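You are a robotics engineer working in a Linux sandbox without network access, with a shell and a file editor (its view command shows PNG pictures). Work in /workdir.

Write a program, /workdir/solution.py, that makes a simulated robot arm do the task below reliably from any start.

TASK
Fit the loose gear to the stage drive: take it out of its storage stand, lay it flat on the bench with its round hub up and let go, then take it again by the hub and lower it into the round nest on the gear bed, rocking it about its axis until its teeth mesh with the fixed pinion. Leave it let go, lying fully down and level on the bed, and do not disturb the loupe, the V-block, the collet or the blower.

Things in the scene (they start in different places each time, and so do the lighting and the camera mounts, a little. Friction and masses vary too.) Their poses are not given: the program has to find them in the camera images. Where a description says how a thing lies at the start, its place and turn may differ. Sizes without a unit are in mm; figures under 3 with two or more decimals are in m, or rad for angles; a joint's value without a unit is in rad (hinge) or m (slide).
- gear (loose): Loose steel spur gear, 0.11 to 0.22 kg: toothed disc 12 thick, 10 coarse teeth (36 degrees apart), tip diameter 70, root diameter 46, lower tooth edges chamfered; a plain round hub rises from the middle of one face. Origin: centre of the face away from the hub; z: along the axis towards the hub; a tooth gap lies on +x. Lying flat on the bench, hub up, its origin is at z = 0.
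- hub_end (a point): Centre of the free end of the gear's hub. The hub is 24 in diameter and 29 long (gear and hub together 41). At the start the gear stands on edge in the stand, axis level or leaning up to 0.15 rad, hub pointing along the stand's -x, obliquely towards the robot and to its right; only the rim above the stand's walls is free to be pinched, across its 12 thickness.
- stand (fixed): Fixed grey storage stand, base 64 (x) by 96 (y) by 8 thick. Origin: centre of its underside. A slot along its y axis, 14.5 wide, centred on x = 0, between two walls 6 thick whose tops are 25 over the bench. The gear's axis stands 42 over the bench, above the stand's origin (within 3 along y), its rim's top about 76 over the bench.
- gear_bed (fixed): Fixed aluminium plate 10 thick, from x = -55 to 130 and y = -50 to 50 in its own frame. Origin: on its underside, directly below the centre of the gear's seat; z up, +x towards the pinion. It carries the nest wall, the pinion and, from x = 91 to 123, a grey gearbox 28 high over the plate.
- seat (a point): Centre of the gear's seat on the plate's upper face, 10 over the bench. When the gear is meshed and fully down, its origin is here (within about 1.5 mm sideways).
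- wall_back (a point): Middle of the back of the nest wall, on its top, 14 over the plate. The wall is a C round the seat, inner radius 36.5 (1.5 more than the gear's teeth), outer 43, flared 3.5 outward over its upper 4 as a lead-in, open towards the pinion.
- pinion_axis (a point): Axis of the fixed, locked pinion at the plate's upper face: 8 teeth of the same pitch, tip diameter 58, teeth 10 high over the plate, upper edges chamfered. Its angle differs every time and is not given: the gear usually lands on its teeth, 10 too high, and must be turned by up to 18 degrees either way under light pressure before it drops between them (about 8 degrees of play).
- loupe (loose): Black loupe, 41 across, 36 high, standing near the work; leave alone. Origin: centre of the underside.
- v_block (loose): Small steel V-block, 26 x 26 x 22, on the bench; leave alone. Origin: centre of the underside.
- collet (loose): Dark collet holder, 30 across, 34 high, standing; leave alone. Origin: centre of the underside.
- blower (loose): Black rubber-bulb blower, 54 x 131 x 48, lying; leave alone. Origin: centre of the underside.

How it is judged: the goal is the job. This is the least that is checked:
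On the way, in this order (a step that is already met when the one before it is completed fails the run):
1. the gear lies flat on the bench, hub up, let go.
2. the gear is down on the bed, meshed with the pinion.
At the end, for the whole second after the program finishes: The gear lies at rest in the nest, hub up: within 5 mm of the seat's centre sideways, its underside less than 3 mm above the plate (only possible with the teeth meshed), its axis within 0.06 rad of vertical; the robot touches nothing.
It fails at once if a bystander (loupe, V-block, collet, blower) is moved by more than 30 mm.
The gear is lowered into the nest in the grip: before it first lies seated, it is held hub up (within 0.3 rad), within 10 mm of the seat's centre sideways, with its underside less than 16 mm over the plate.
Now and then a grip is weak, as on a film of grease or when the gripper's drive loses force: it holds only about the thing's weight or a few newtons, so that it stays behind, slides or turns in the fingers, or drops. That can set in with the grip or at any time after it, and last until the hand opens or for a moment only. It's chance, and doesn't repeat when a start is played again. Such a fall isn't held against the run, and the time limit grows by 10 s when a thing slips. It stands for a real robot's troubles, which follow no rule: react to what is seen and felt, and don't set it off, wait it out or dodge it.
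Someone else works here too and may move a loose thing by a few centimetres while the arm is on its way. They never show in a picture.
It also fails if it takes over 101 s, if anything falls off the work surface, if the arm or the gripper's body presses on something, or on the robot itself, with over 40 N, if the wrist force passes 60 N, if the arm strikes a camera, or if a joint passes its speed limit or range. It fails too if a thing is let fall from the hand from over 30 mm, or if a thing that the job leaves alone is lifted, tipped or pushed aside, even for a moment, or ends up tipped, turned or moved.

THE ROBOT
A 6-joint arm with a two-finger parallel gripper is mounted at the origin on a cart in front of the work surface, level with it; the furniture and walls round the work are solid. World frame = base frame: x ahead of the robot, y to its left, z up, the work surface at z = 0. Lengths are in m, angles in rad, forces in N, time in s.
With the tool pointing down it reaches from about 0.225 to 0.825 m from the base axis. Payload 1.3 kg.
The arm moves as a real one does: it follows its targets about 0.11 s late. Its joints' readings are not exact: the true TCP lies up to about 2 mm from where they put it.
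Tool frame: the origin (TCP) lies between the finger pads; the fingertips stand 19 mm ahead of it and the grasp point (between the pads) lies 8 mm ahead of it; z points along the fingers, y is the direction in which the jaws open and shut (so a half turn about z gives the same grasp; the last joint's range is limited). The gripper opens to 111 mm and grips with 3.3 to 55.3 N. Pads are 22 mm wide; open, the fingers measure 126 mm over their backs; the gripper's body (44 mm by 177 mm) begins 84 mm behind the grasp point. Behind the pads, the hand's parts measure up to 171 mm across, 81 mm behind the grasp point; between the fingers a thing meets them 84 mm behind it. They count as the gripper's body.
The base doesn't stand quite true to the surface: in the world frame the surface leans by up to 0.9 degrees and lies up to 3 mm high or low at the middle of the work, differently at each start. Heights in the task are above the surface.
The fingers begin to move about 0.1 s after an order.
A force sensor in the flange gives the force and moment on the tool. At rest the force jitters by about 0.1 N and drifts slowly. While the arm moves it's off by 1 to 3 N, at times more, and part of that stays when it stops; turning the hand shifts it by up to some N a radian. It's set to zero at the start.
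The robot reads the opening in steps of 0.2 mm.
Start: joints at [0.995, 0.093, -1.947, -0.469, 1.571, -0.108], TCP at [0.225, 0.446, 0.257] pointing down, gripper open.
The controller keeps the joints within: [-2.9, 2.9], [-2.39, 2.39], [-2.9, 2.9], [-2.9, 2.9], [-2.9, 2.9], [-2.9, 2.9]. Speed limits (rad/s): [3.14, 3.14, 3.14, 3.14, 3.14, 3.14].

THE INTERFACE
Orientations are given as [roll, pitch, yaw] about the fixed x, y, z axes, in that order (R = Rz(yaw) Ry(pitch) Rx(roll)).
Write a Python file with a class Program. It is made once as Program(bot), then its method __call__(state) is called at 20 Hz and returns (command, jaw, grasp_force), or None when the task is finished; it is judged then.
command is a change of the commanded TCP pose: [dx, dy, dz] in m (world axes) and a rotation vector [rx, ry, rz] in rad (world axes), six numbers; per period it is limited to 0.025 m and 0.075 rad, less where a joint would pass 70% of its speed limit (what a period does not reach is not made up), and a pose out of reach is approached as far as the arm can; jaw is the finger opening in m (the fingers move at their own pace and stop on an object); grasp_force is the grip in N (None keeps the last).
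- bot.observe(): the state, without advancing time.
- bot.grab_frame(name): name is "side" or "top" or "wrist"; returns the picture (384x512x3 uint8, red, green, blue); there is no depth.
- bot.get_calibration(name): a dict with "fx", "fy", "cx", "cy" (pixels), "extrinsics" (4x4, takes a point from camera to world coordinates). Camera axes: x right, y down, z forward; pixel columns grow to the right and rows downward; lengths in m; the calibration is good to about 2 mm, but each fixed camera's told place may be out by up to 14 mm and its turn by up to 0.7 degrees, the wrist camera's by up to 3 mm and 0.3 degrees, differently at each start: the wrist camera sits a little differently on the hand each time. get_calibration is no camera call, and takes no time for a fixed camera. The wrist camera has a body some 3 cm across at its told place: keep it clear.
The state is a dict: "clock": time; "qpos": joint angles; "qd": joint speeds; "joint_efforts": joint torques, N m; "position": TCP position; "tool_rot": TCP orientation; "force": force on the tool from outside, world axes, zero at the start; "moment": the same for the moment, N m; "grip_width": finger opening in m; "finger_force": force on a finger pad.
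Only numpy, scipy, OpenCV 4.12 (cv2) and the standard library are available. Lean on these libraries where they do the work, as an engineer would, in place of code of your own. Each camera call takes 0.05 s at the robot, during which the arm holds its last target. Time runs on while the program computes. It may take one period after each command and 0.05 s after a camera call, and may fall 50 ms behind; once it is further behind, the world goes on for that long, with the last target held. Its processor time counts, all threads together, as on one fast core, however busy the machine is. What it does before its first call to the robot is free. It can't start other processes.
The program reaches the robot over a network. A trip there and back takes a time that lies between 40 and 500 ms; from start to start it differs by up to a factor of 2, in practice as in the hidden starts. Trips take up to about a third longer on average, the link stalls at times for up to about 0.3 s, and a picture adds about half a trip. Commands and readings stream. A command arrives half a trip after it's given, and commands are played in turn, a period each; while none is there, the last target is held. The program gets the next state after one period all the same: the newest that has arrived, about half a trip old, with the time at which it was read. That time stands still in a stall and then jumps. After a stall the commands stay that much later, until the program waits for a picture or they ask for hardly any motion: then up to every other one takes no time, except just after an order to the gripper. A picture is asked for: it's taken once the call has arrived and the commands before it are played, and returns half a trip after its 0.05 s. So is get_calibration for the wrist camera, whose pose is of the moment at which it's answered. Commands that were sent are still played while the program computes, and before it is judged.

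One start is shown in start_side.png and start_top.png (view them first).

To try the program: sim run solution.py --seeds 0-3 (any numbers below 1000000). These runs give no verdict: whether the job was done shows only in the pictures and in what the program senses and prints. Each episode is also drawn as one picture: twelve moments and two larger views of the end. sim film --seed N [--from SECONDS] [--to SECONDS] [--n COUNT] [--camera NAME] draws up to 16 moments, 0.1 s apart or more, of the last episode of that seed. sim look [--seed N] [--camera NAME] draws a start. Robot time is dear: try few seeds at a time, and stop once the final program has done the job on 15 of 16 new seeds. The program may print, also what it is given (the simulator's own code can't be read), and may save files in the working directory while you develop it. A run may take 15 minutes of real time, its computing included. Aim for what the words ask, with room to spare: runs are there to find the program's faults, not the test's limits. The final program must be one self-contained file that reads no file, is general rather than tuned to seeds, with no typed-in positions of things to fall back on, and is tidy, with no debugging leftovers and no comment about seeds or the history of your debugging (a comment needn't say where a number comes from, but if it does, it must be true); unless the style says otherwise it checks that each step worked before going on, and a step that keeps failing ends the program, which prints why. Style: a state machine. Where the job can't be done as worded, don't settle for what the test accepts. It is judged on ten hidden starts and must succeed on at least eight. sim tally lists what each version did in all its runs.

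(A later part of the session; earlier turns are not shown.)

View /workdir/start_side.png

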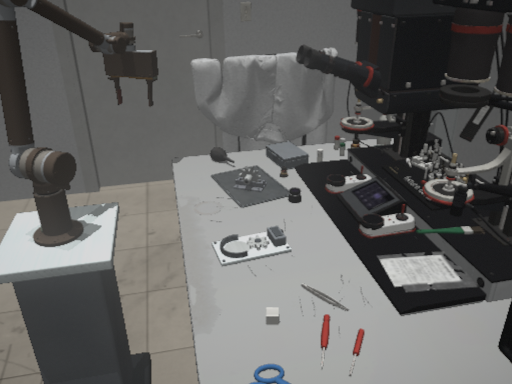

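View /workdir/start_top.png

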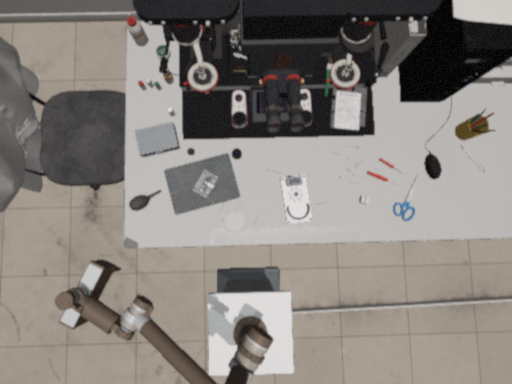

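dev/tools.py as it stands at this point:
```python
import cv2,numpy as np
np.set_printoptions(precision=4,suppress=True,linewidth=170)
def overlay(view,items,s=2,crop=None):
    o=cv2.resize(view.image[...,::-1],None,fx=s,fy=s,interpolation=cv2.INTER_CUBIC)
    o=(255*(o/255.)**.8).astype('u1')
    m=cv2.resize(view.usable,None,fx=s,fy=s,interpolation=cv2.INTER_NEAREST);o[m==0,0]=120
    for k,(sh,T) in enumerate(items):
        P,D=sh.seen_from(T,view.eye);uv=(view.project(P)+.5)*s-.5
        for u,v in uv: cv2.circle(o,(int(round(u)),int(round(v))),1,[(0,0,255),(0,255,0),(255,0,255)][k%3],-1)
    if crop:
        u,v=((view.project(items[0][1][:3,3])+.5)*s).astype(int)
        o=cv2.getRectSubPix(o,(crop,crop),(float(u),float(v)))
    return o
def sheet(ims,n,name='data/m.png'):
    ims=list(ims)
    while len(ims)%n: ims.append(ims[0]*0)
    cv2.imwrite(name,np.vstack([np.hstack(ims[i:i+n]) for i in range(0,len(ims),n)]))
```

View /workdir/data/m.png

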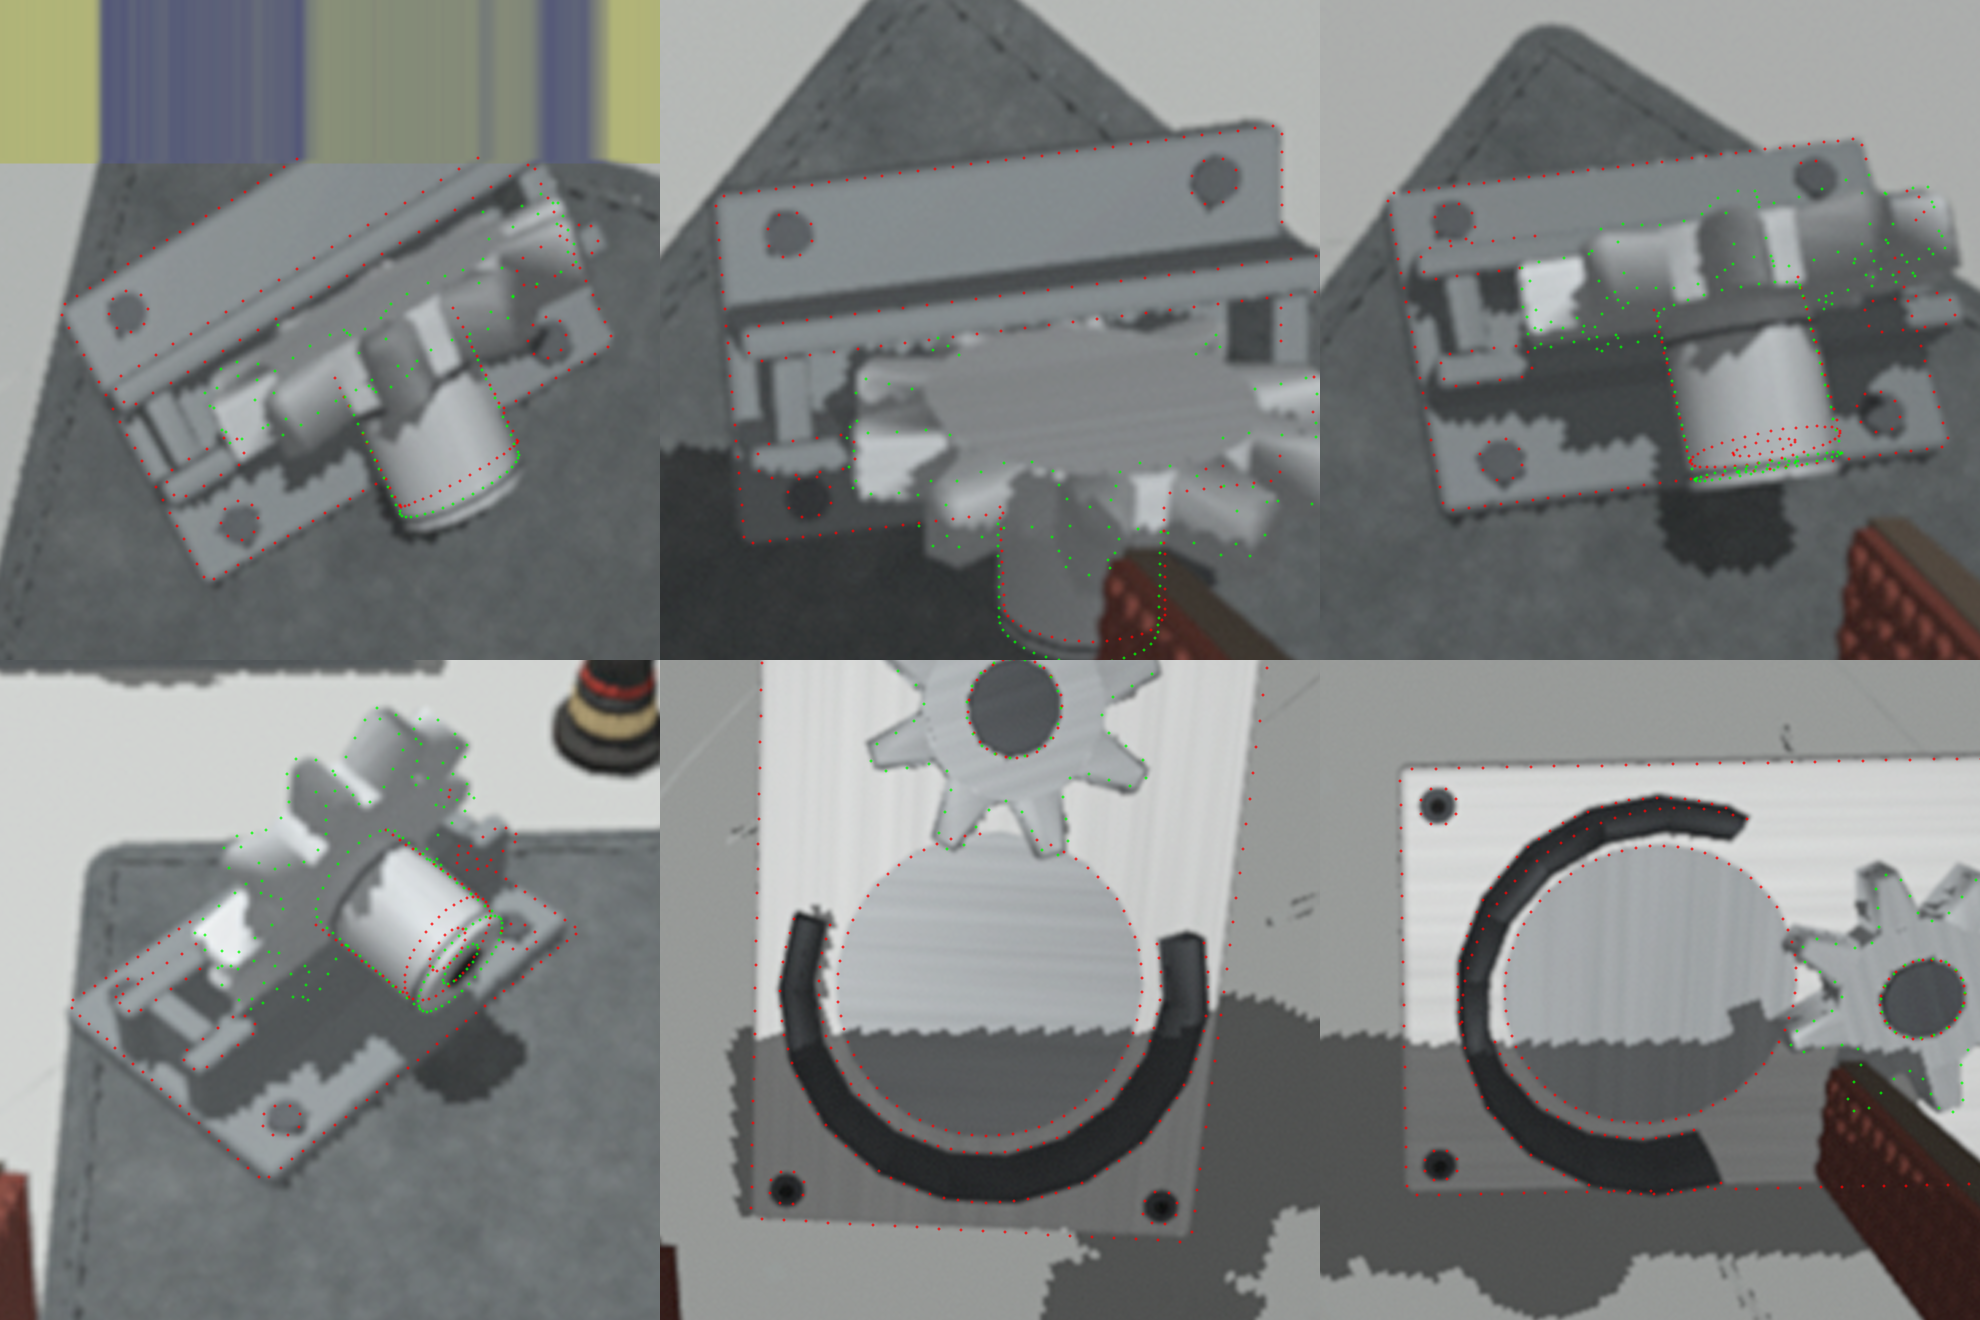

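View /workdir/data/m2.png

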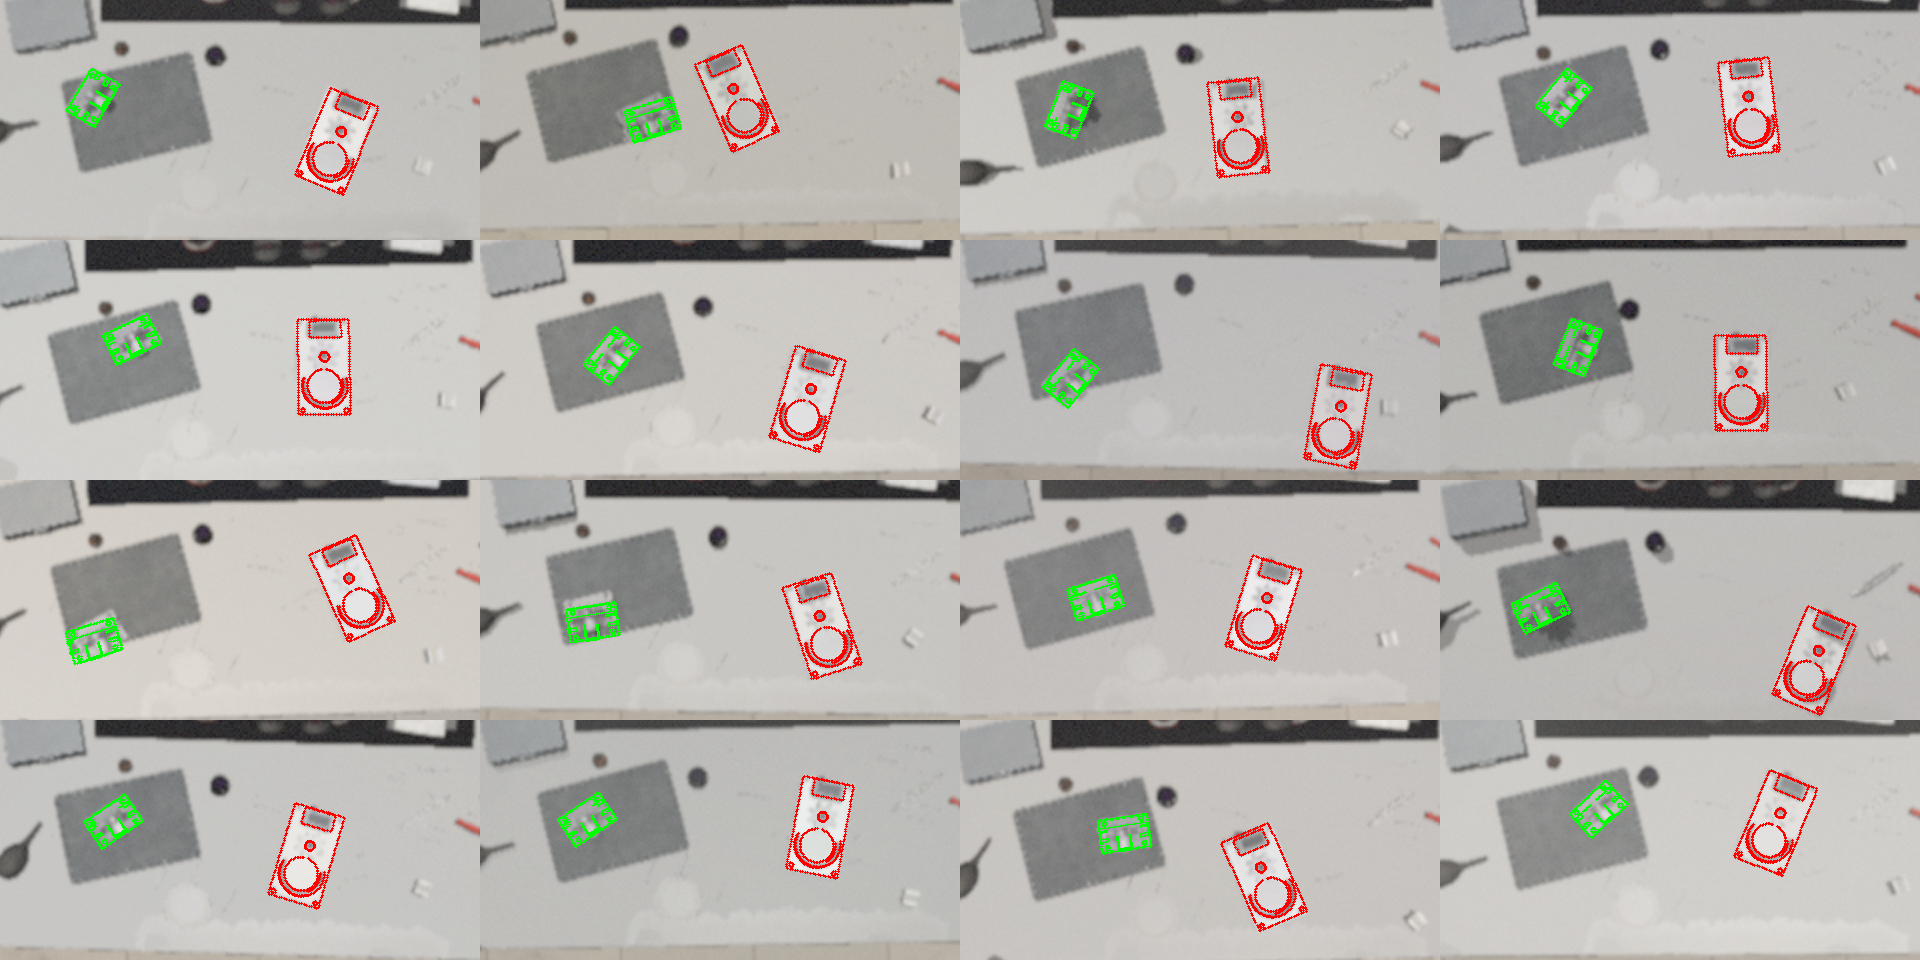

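```bash
cd /workdir; cat > dev/b_tail.py <<'E'

# ------------------------------------------------------------------------------------- the task

WORK_CENTRE, WORK_REACH = np.array([0.53, 0.0, 0.0]), (0.16, 0.42, 0.0)  # the bench within the arm's reach
HUB_WIDTH = 24 * MM
OPEN, HALF_OPEN = 0.11, 0.064
GRIP, LIGHT_GRIP = 50.0, 8.0
TRAVEL_HEIGHT = 0.11
TIGHT = 1e-3


class Failed(Exception):
    """The job cannot go on."""


class Slipped(Exception):
    """The gear is no longer between the fingers."""


def free_spot(view, stand, bed):
    """A place on the bare bench near the stand, well clear of everything in the top picture."""
    step = 4 * MM
    reach = (WORK_REACH[0] + 0.1, WORK_REACH[1], 0)
    places = lattice(WORK_CENTRE, reach, step).reshape(2 * round(reach[0] / step) + 1, -1, 3)
    colours = cv2.remap(view.image, view.project(places).astype(np.float32), None, cv2.INTER_LINEAR).astype(float)
    within = np.abs(places[..., 0] - WORK_CENTRE[0]) < WORK_REACH[0]
    bench = np.median(colours[within], axis=0)
    taken = np.abs(colours / bench - 1).max(-1) > 0.16
    taken |= in_box(apply(np.linalg.inv(stand), places) / MM, -40, 40, -55, 55, -99, 99)
    taken |= in_box(apply(np.linalg.inv(bed), places) / MM, -60, 135, -55, 55, -99, 99)
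    room = ndimage.distance_transform_edt(~taken) * step
    radius = np.hypot(places[..., 0], places[..., 1])
    merit = np.minimum(room, 0.095) - 0.06 * np.linalg.norm(places - stand[:3, 3], axis=-1)
    merit[~within | (radius > 0.56)] = -np.inf
    best = np.unravel_index(merit.argmax(), merit.shape)
    if room[best] < 0.055:
        raise Failed("there is no free place on the bench to lay the gear down")
    return places[best]


def hub_grasp(gear, R, height):
    """Tool pose of orientation R with the grasp point on the gear's axis, `height` from its origin."""
    return pose(R, gear[:3, 3] + height * gear[:3, 2] - GRASP_POINT * R[:, 2])


def backed_off(T, distance):
    return shifted(T, -distance * T[:3, 2])


class Program:
    TRIES = 4

    def __init__(self, bot):
        self.bot = bot
        self.state = None
        self.target = forward_kinematics(START_JOINTS)
        self.jaw, self.grip = OPEN, LIGHT_GRIP
        self.holding = False
        self.wrist_calibration = self.camera_mount = None
        self.stand = self.bed = self.spot = self.mesh_yaw = None
        self.gear = None  # last known pose
        self.gear_in_hand = None
        self.laid_flat = False
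        self.commands = self.run()

    def __call__(self, state):
        self.state = state
        command = next(self.commands, None)
        return None if command is None else (command, self.jaw, self.grip)

    def run(self):
        state, visits = self.survey, Counter()
        try:
            while state is not None:
                visits[state] += 1
                if visits[state] > self.TRIES:
                    raise Failed(f"step '{state.__name__}' keeps failing")
                self.say(state.__name__)
                try:
                    state = yield from state()
                except Slipped as slip:
                    self.say(f"slip: {slip}")
                    state = self.recover
            self.say("done: the gear is meshed and seated")
        except Failed as failure:
            self.say(f"giving up: {failure}")

    def say(self, text):
        print(f"{self.state['clock']:5.1f} s  {text}")

    # ---- sensing

    def tool(self):
        return pose(rot("xyz", self.state["tool_rot"]), self.state["position"])

    def hub_held(self):
        return abs(self.state["grip_width"] - HUB_WIDTH) < 3 * MM

    def look(self):
        """A wrist picture, taken once the arm is still."""
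        yield from self.settle()
        image = self.bot.grab_frame("wrist")
        self.state = self.bot.observe()
        tool = self.tool()
        if self.camera_mount is None:
            self.wrist_calibration = self.bot.get_calibration("wrist")
            self.state = self.bot.observe()
            self.camera_mount = np.linalg.inv(self.tool()) @ self.wrist_calibration["extrinsics"]
        view = View(image, self.wrist_calibration, tool @ self.camera_mount)
        view.tool = tool
        half = self.state["grip_width"] / 2 / MM
        for side in (-1, 1):
            finger = [(x * width, side * (half + y), z) for width, back, z in ((13, 10, 21), (20, 24, -50))
                      for x in (-1, 1) for y in (-3, back)]
            view.cover(apply(tool, np.array(finger) * MM))
        return view

    def resting_force(self):
        readings = []
        for _ in range(4):
            yield from self.wait(PERIOD)
            readings.append(self.state["force"])
        return np.mean(readings, axis=0)

    # ---- moving

    def step_to(self, T):
        command = np.r_[T[:3, 3] - self.target[:3, 3], rotvec(T[:3, :3] @ self.target[:3, :3].T)]
        self.target = T
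        yield command
        if self.holding and self.state["grip_width"] < HUB_WIDTH - 5 * MM:
            self.gear, self.holding = self.tool() @ self.gear_in_hand, False
            raise Slipped("the fingers closed on nothing")

    def wait(self, seconds):
        for _ in range(round(seconds / PERIOD)):
            yield from self.step_to(self.target)

    def settle(self, tolerance=1.5 * MM):
        for _ in range(round(1.8 / PERIOD)):
            yield from self.wait(PERIOD)
            tool = self.tool()
            if (np.linalg.norm(tool[:3, 3] - self.target[:3, 3]) < tolerance
                    and np.linalg.norm(rotvec(tool[:3, :3].T @ self.target[:3, :3])) < 0.015
                    and np.abs(self.state["qd"]).max() < 0.015):
                return

    def plan(self, goal):
        """Poses from the target to the goal: straight, with the hand turning the way its last joint allows."""
        start, shares = self.target, np.linspace(0, 1, 21)
        path = [between(start, goal, share) for share in shares]
        joints = np.array([inverse_kinematics(T) for T in path])
        if not (np.abs(joints) < JOINT_RANGE - 0.01).all() or np.abs(np.diff(joints, axis=0)).max() > 1:
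            joints = joints[0] + shares[:, None] * (joints[-1] - joints[0])
            if not reachable(goal, margin=0.01):
                raise Failed(f"the pose at {goal[:3, 3].round(3)} is out of reach")
            return (lambda share: forward_kinematics(joints[0] + share * (joints[-1] - joints[0]))), joints
        return (lambda share: between(start, goal, share)), joints

    def move(self, goal, speed=0.3, force_limit=None):
        """Move smoothly to a pose. With a force limit, stop on contact and return False."""
        path, joints = self.plan(goal)
        distance = np.linalg.norm(goal[:3, 3] - self.target[:3, 3])
        angle = np.linalg.norm(rotvec(goal[:3, :3].T @ self.target[:3, :3]))
        steepest = np.abs(np.diff(joints, axis=0)).max() * (len(joints) - 1)
        seconds = 1.5 * max(distance / speed, angle / 1.3, steepest / JOINT_SPEED, 0.15, 0.9 * np.sqrt(distance))
        count, rest = int(np.ceil(seconds / PERIOD)), self.state["force"]
        for share in np.arange(1, count + 1) / count:
            yield from self.step_to(path(share * share * (3 - 2 * share)))
            if force_limit and np.linalg.norm(self.state["force"] - rest) > force_limit:
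                yield from self.move(self.tool())
                return False
        return True

    def travel(self, goal):
        """Move to a pose by way of a height at which nothing on the bench is in the way."""
        if np.linalg.norm(goal[:2, 3] - self.target[:2, 3]) > 0.04:
            for T in (self.target, goal):
                if T[2, 3] < TRAVEL_HEIGHT - 0.01:
                    yield from self.move(shifted(T, (TRAVEL_HEIGHT - T[2, 3]) * UP))
        yield from self.move(goal)

    def touch_down(self, depth):
        """Go down slowly, `depth` at most, until something bears the gear. Return whether it does."""
        yield from self.settle()
        rest, floor = (yield from self.resting_force()), self.target[2, 3] - depth
        while self.tool()[2, 3] > floor + MM and self.target[2, 3] > floor - 0.01:
            yield from self.step_to(shifted(self.target, -0.01 * PERIOD * UP))
            if self.state["force"][2] - rest[2] > 3.5:
                yield from self.step_to(shifted(self.target, (self.tool()[2, 3] - self.target[2, 3]) * UP))
                return True
        return False

    def set_jaw(self, opening):
        """Order the fingers and wait until they have moved and stopped."""
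        self.jaw, widths = opening, [self.state["grip_width"]]
        times = [self.state["clock"]]
        for _ in range(round(2.5 / PERIOD)):
            yield from self.wait(PERIOD)
            width, now = self.state["grip_width"], self.state["clock"]
            earlier = [w for w, t in zip(widths, times) if t < now - 0.12]
            still = earlier and abs(width - earlier[-1]) < 0.3 * MM and abs(width - widths[0]) > 2 * MM
            if still or abs(width - opening) < 2 * MM:
                return
            widths.append(width)
            times.append(now)

    def close_on_hub(self):
        """Close lightly, yield to any sideways push, then grip hard. Return whether the hub is held."""
        rest = yield from self.resting_force()
        self.grip = LIGHT_GRIP
        yield from self.set_jaw(0.0)
        across = self.target[:3, 1]
        for _ in range(20):
            push = (self.state["force"] - rest) @ across
            if abs(push) < 3.0:
                break
            yield from self.step_to(shifted(self.target, np.sign(push) * 0.2 * MM * across))
        self.grip = GRIP
        yield from self.wait(0.5)
        self.holding = self.hub_held()
        self.gear_in_hand = np.linalg.inv(self.target) @ self.gear
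        return self.holding

    def let_go(self, opening=HALF_OPEN):
        if self.holding:
            self.gear = self.target @ self.gear_in_hand
        self.holding, self.grip = False, LIGHT_GRIP
        yield from self.set_jaw(opening)

    def viewpoint(self, point, yaw, distance, slant=0.0):
        """Tool pose that puts a point `distance` ahead of the fingers, a little towards the camera."""
        R = hand(yaw, slant)
        return pose(R, point - distance * R[:, 2] - 0.25 * distance * R[:, 0])

    # ---- finding the gear

    def find_stored_gear(self, view):
        stored = self.stand @ pose(STAND.STORED[:3, :3], STAND.STORED[:3, 3] * MM)
        candidates = []
        for tilt in (-0.12, 0.0, 0.12):
            R = stored[:3, :3] @ rot("y", tilt)
            foot = stored[:3, 3] + 25 * MM * (R[:, 0] - stored[:3, 0])
            places = foot + lattice(0, (MM, 3 * MM, 0), MM) @ self.stand[:3, :3].T
            candidates += [(R @ rot("z", a), places) for a in np.arange(6) * GEAR.pitch / 6]
        return view.find(GEAR, candidates, (2 * MM, 2 * MM, MM, 0.04, 0.04, 0.03), blur=1.5)

    def find_flat_gear(self, view, near, reach):
        places = lattice(near, (reach, reach, 0), 2 * MM)
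        candidates = [(rot("z", a), places) for a in np.arange(6) * GEAR.pitch / 6]
        return view.find(GEAR, candidates, (5 * MM, 5 * MM, 4 * MM, 0.03, 0.03, 0.1), keep=3)

    def check_grip(self):
        """Measure how the gear lies between the fingers, where it may have turned or slid."""
        view = yield from self.look()
        expected = view.tool @ self.gear_in_hand
        axes = view.tool[:3, :3]
        places = expected[:3, 3] + lattice(0, (4 * MM,) * 3, 2 * MM) @ axes.T
        candidates = [(expected[:3, :3] @ rot("z", a), places) for a in np.arange(6) * GEAR.pitch / 6]
        fit = view.find(GEAR, candidates, (4 * MM,) * 3 + (0.06,) * 3, blur=2.0, keep=3)
        self.gear_in_hand = np.linalg.inv(view.tool) @ fit.T

    # ---- the states

    def survey(self):
        """Find the stand, the bed and a free place on the bench in the top picture."""
        calibration = self.bot.get_calibration("top")
        view = View(self.bot.grab_frame("top"), calibration, np.array(calibration["extrinsics"]))
        places = lattice(WORK_CENTRE + 10 * MM * UP, WORK_REACH, 5 * MM)
        self.bed = view.search(BED, [(rot("z", a), places) for a in np.arange(-0.9, 0.91, 0.1)], 1.0, 1)[0].T
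        places = lattice(WORK_CENTRE, WORK_REACH, 4 * MM)
        places = places[~in_box(apply(np.linalg.inv(self.bed), places) / MM, -80, 155, -75, 75, -99, 99)]
        self.stand = view.search(STAND, [(rot("z", a), places) for a in np.arange(-0.3, 1.6, 0.15)], 0.8, 1)[0].T
        self.spot = free_spot(view, self.stand, self.bed)
        yield from self.wait(PERIOD)
        return self.inspect_stand

    def inspect_stand(self):
        yield from self.travel(self.viewpoint(self.stand[:3, 3], heading(self.stand), 0.14, 0.2))
        view = yield from self.look()
        places = lattice(self.stand[:3, 3], (0.06, 0.06, 0), 3 * MM)
        fit = view.find(STAND, [(rot("z", a), places) for a in np.arange(-0.4, 1.7, 0.08)],
                        (0.01, 0.01, 4 * MM, 0.012, 0.012, 0.1))
        self.stand = fit.T
        self.spot[2] = self.stand[2, 3]
        self.gear = self.find_stored_gear(view).T
        return self.take_from_stand

    def slanted_grasp(self):
        axis = self.gear[:3, 2]
        for slant in np.arange(0.8, 0.4, -0.04):
            grasp = hub_grasp(self.gear, hand(np.arctan2(-axis[1], -axis[0]), slant), 33 * MM)
            if reachable(grasp, backed_off(grasp, 0.05), margin=0.1):
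                return grasp
        raise Failed("the hub is out of reach")

    def take_from_stand(self):
        self.jaw = OPEN
        yield from self.move(backed_off(self.slanted_grasp(), 0.05))
        view = yield from self.look()
        self.stand = view.find(STAND, [(self.stand[:3, :3], lattice(self.stand[:3, 3], (6 * MM,) * 3, 2 * MM))],
                               (4 * MM, 4 * MM, 3 * MM, 0.008, 0.008, 0.02)).T
        self.gear = self.find_stored_gear(view).T
        self.jaw = HALF_OPEN
        yield from self.move(self.slanted_grasp(), 0.08, force_limit=12)
        yield from self.settle()
        if not (yield from self.close_on_hub()):
            return self.recover
        yield from self.move(shifted(self.target, 0.045 * UP), 0.08)
        return self.lay_flat

    def tool_for(self, gear):
        return gear @ np.linalg.inv(self.gear_in_hand)

    def lay_flat(self):
        flat = levelled(self.target @ self.gear_in_hand)
        spin = wrap(np.arctan2(self.spot[1], self.spot[0]) + 0.3 - np.arctan2(-self.tool_for(flat)[0, 1] * -1, -self.tool_for(flat)[1, 1]))
        flat = pose(rot("z", spin) @ flat[:3, :3], self.spot)
        yield from self.move(self.tool_for(shifted(flat, 0.055 * UP)))
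        yield from self.move(self.tool_for(shifted(flat, 0.02 * UP)))
        yield from self.check_grip()
        flat = pose(levelled(self.target @ self.gear_in_hand)[:3, :3], self.spot)
        yield from self.move(self.tool_for(shifted(flat, 7 * MM * UP)))
        touched = yield from self.touch_down(0.02)
        yield from self.settle()
        yield from self.let_go()
        self.laid_flat = True
        yield from self.move(shifted(self.target, 0.06 * UP))
        return self.inspect_bed

    def fitting_yaw(self):
        """Yaw of the hand over the nest: the jaws in line with the pinion, so that they resist its push."""
        yaws = heading(self.bed) + np.array([-1, 1]) * np.pi / 2
        return min(yaws, key=lambda yaw: abs(inverse_kinematics(pose(hand(yaw), self.bed[:3, 3]))[5]))

    def inspect_bed(self):
        self.jaw = OPEN
        yield from self.travel(self.viewpoint(apply(self.bed, (0.025, 0, 0)), self.fitting_yaw(), 0.1))
        view = yield from self.look()
        places = lattice(self.bed[:3, 3], (0.045, 0.045, 0), 2.5 * MM)
        candidates = [(rot("z", heading(self.bed) + a), places) for a in np.arange(-0.2, 0.21, 0.04)]
        fit = view.find(BED, candidates, (0.01, 0.01, 4 * MM, 0.012, 0.012, 0.1))
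        self.bed = fit.T
        axis = apply(self.bed, [(BED.PINION_X * MM, 0, 0)])
        candidates = [(self.bed[:3, :3] @ rot("z", a), axis) for a in np.arange(12) * PINION.pitch / 12]
        pinion = view.find(PINION, candidates, (MM, MM, 0.3 * MM, TIGHT, TIGHT, 0.1), blur=1.5, keep=2)
        # The pinion's tooth nearest the seat is this far off the line of centres; a gap must face it.
        off_line = wrap(heading(pinion.T) - heading(self.bed) - PINION.pitch / 2, PINION.pitch)
        self.mesh_yaw = heading(self.bed) - off_line * GEAR.pitch / PINION.pitch
        return self.take_by_hub

    def upright_grasp(self):
        yaw = self.fitting_yaw() + wrap(heading(self.gear) - self.mesh_yaw, GEAR.pitch)
        return hub_grasp(self.gear, hand(yaw), 29 * MM)

    def take_by_hub(self):
        yield from self.travel(self.viewpoint(self.gear[:3, 3], self.fitting_yaw(), 0.1))
        view = yield from self.look()
        self.gear = self.find_flat_gear(view, self.gear[:3, 3], 0.06).T
        yield from self.move(backed_off(self.upright_grasp(), 0.035))
        view = yield from self.look()
        self.gear = self.find_flat_gear(view, self.gear[:3, 3], 0.05).T
        self.jaw = HALF_OPEN
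        yield from self.move(self.upright_grasp(), 0.08, force_limit=12)
        yield from self.settle()
        if not (yield from self.close_on_hub()):
            return self.recover
        yield from self.move(shifted(self.target, 0.055 * UP), 0.15)
        return self.carry

    def seated(self):
        """Pose of the gear in mesh, turned as little as need be from the hand's fitting yaw."""
        yaw = heading(pose(hand(self.fitting_yaw())) @ self.gear_in_hand)
        yaw += wrap(self.mesh_yaw - yaw, GEAR.pitch)
        return pose(self.bed[:3, :3] @ rot("z", yaw - heading(self.bed)), self.bed[:3, 3])

    def carry(self):
        yield from self.move(self.tool_for(shifted(self.seated(), 0.045 * UP)), 0.25)
        yield from self.move(self.tool_for(shifted(self.seated(), 0.022 * UP)))
        yield from self.check_grip()
        return self.mesh

    def mesh(self):
        seated = self.seated()
        height = 0.016
        yield from self.move(self.tool_for(shifted(seated, height * UP)))
        yield from self.settle()
        rest = yield from self.resting_force()
        for k in range(300):
            push = self.state["force"] - rest
            height -= np.clip((4 - push[2]) * 2.5, -10, 8) * MM * PERIOD
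            angle = 0.0
            yield from self.step_to(self.tool_for(shifted(seated @ pose(rot("z", angle)), height * UP)))
            if push[2] > 2 and (self.tool() @ self.gear_in_hand)[2, 3] - seated[2, 3] < 4 * MM or height < -0.01:
                break
        yield from self.wait(1.5)
        yield from self.check_grip()
        yield from self.let_go()
        yield from self.move(shifted(self.target, 0.06 * UP))
        self.jaw = OPEN
        view = yield from self.look()
        self.find_flat_gear(view, self.bed[:3, 3], 0.01)
        return None

    def recover(self):
        yield from self.wait(0.5)
        raise Failed("lost")
E
cat > dev/wrap.py <<'E'

import pickle as _pk, os as _os, time as _time
np.set_printoptions(precision=4,suppress=True,linewidth=170)
_Base=Program
_fits=[]
_find=View.find
def _logged(self,shape,*a,**k):
    t=_time.process_time();f=_find(self,shape,*a,**k)
    print('      fit %s %.2f p=%s z=%s yaw=%.3f cpu=%.2f'%(type(shape).__name__,f.score,(f.T[:3,3]*1000).round(1),f.T[:3,2].round(3),heading(f.T),_time.process_time()-t))
    self.__dict__.setdefault('fits',[]).append((type(shape).__name__,f.T,f.score));return f
View.find=_logged
class Program(_Base):
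    def __init__(s,bot):
        super().__init__(bot);s.log=[];s.views=[];s.phase=''
    def say(s,t):
        super().say(t);s.phase=t
    def look(s,*a,**k):
        v=yield from super().look(*a,**k);v.phase=s.phase;v.clock=s.state['clock'];v.width=s.state['grip_width'];v.in_hand=s.gear_in_hand;s.views.append(v);return v
    def check_grip(s,*a,**k):
        a0=s.gear_in_hand.copy();r=yield from super().check_grip(*a,**k)
        print('      in hand',(s.gear_in_hand[:3,3]*1000).round(1),'moved',((s.gear_in_hand-a0)[:3,3]*1000).round(1),rotvec(s.gear_in_hand[:3,:3]@a0[:3,:3].T).round(3));return r
    def __call__(s,st):
        try: r=super().__call__(st)
        except Exception:
            import traceback;print(traceback.format_exc());r=None
        s.log.append((st,s.target.copy(),s.jaw,s.grip,s.phase))
        if r is None:
            vs=[{k:x for k,x in v.__dict__.items() if k not in('log','gradient')} for v in s.views]
            name='data/run_%d.pkl'%(_time.time()*100%1e8);print(name,'spot',s.spot)
            _pk.dump(dict(log=s.log,views=vs,stand=s.stand,bed=s.bed,mount=s.camera_mount),open(name,'wb'))
        return r
E
cat > dev/build.sh <<'E'
cd /workdir; cat dev/a_head.py dev/b_tail.py > solution.py; cat solution.py dev/wrap.py $1 > dev/dbg.py
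E
cat > dev/show.py <<'E'
import sys;sys.path[:0]=['dev','.']
from solution import *
from tools import *
import pickle,glob,os
def load(name):
    d=pickle.load(open(name,'rb'));vs=[]
    for x in d['views']:
        v=View(x['image'],dict(fx=x['focal'][0],fy=x['focal'][1],cx=x['centre'][0],cy=x['centre'][1]),x['T']);v.__dict__.update(x);vs.append(v)
    d['views']=vs;return d
def runs(): return sorted(glob.glob('data/run_*'),key=os.path.getmtime)
SH=dict(Gear=GEAR,Stand=STAND,Bed=BED,Pinion=PINION)
def pick(a): return load(runs()[int(a)] if len(a)<4 else 'data/run_%s.pkl'%a)
if __name__=='__main__':
    d=pick(sys.argv[1])
    if len(sys.argv)>2:
        for st,T,j,g,ph in d['log']:
            if float(sys.argv[2])<=st['clock']<=float(sys.argv[3]):
                print('%.2f'%st['clock'],ph[:10],'tz %.1f'%(T[2,3]*1000),((st['position']-T[:3,3])*1000).round(1),'yaw %.3f %.3f'%(heading(T),st['tool_rot'][2]),st['force'].round(1),st['moment'].round(2),'w %.1f ff %.1f'%(st['grip_width']*1000,st['finger_force']),g)
    else:
        o=[]
        for v in d['views']:
            im=overlay(v,[(SH[n],T) for n,T,s in getattr(v,'fits',[])],1.3 if len(d['views'])<=12 else 1)
            cv2.putText(im,'%.1f %s'%(v.clock,v.phase),(5,15),0,.5,(0,255,255));o.append(im)
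        sheet(o,3 if len(o)<=12 else 4)
E
sh dev/build.sh; sim run dev/dbg.py --seeds 0; python3 dev/show.py -1
```

View /workdir/data/m.png

```text
seed 0: ran (41.27 s, 1.25 s of it while the program computed)
  peaks (forces smoothed over 0.04 s; joint_speed as a share of its limit): {'wrist_N': 15.1, 'joint_speed': 0.5}
  printed:
      0.0 s  survey
      0.9 s  inspect_stand
          fit Stand 0.54 p=[598.5 261.6   0.7] z=[ 0.001 -0.001  1.   ] yaw=1.021 cpu=0.14
          fit Gear 0.52 p=[599.8 262.   42.5] z=[-0.533 -0.837 -0.125] yaw=-2.730 cpu=0.07
      4.2 s  take_from_stand
          fit Stand 0.48 p=[600.9 261.5   0.4] z=[ 0.001 -0.002  1.   ] yaw=1.023 cpu=0.03
          fit Gear 0.41 p=[602.5 263.1  42.2] z=[-0.518 -0.848 -0.114] yaw=-2.135 cpu=0.06
     10.2 s  lay_flat
          fit Gear 0.40 p=[434.6  17.8  21.7] z=[-0.051 -0.016  0.999] yaw=0.335 cpu=0.06
          in hand [28.  -0.  24.5] moved [ 2.4 -0.  -4.4] [0.002 0.053 0.003]
     16.6 s  inspect_bed
          fit Bed 0.72 p=[ 486.9 -196.6   11.2] z=[ 0.008 -0.001  1.   ] yaw=-0.353 cpu=0.10
          fit Pinion 0.62 p=[ 539.9 -215.7   10.8] z=[ 0.008 -0.     1.   ] yaw=0.399 cpu=0.04
     20.4 s  take_by_hub
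          fit Gear 0.49 p=[432.1  18.    6.6] z=[-0.004 -0.006  1.   ] yaw=0.335 cpu=0.09
          fit Gear 0.46 p=[432.7  18.2   4.8] z=[-0.008 -0.012  1.   ] yaw=0.336 cpu=0.07
     27.7 s  carry
          fit Gear 0.35 p=[ 486.8 -197.3   33.8] z=[0.003 0.003 1.   ] yaw=0.617 cpu=0.05
          in hand [ 0.3 -0.3 36.7] moved [ 0.7 -0.3 -0.3] [ 0.005  0.002 -0.002]
     30.7 s  mesh
          fit Gear 0.35 p=[ 489.6 -199.1   13.6] z=[-0.016 -0.005  1.   ] yaw=0.605 cpu=0.05
          in hand [-0.2 -0.6 36.5] moved [-0.4 -0.4 -0.1] [ 0.009 -0.013  0.008]
          fit Gear 0.56 p=[ 489.2 -197.7   12. ] z=[-0.001 -0.006  1.   ] yaw=-0.011 cpu=0.06
     39.8 s  done: the gear is meshed and seated
    data/run_21358978.pkl spot [0.43   0.016  0.0007]
seed 0 drawn, picture: /workdir/pics/film_3_0.png
1 run
```

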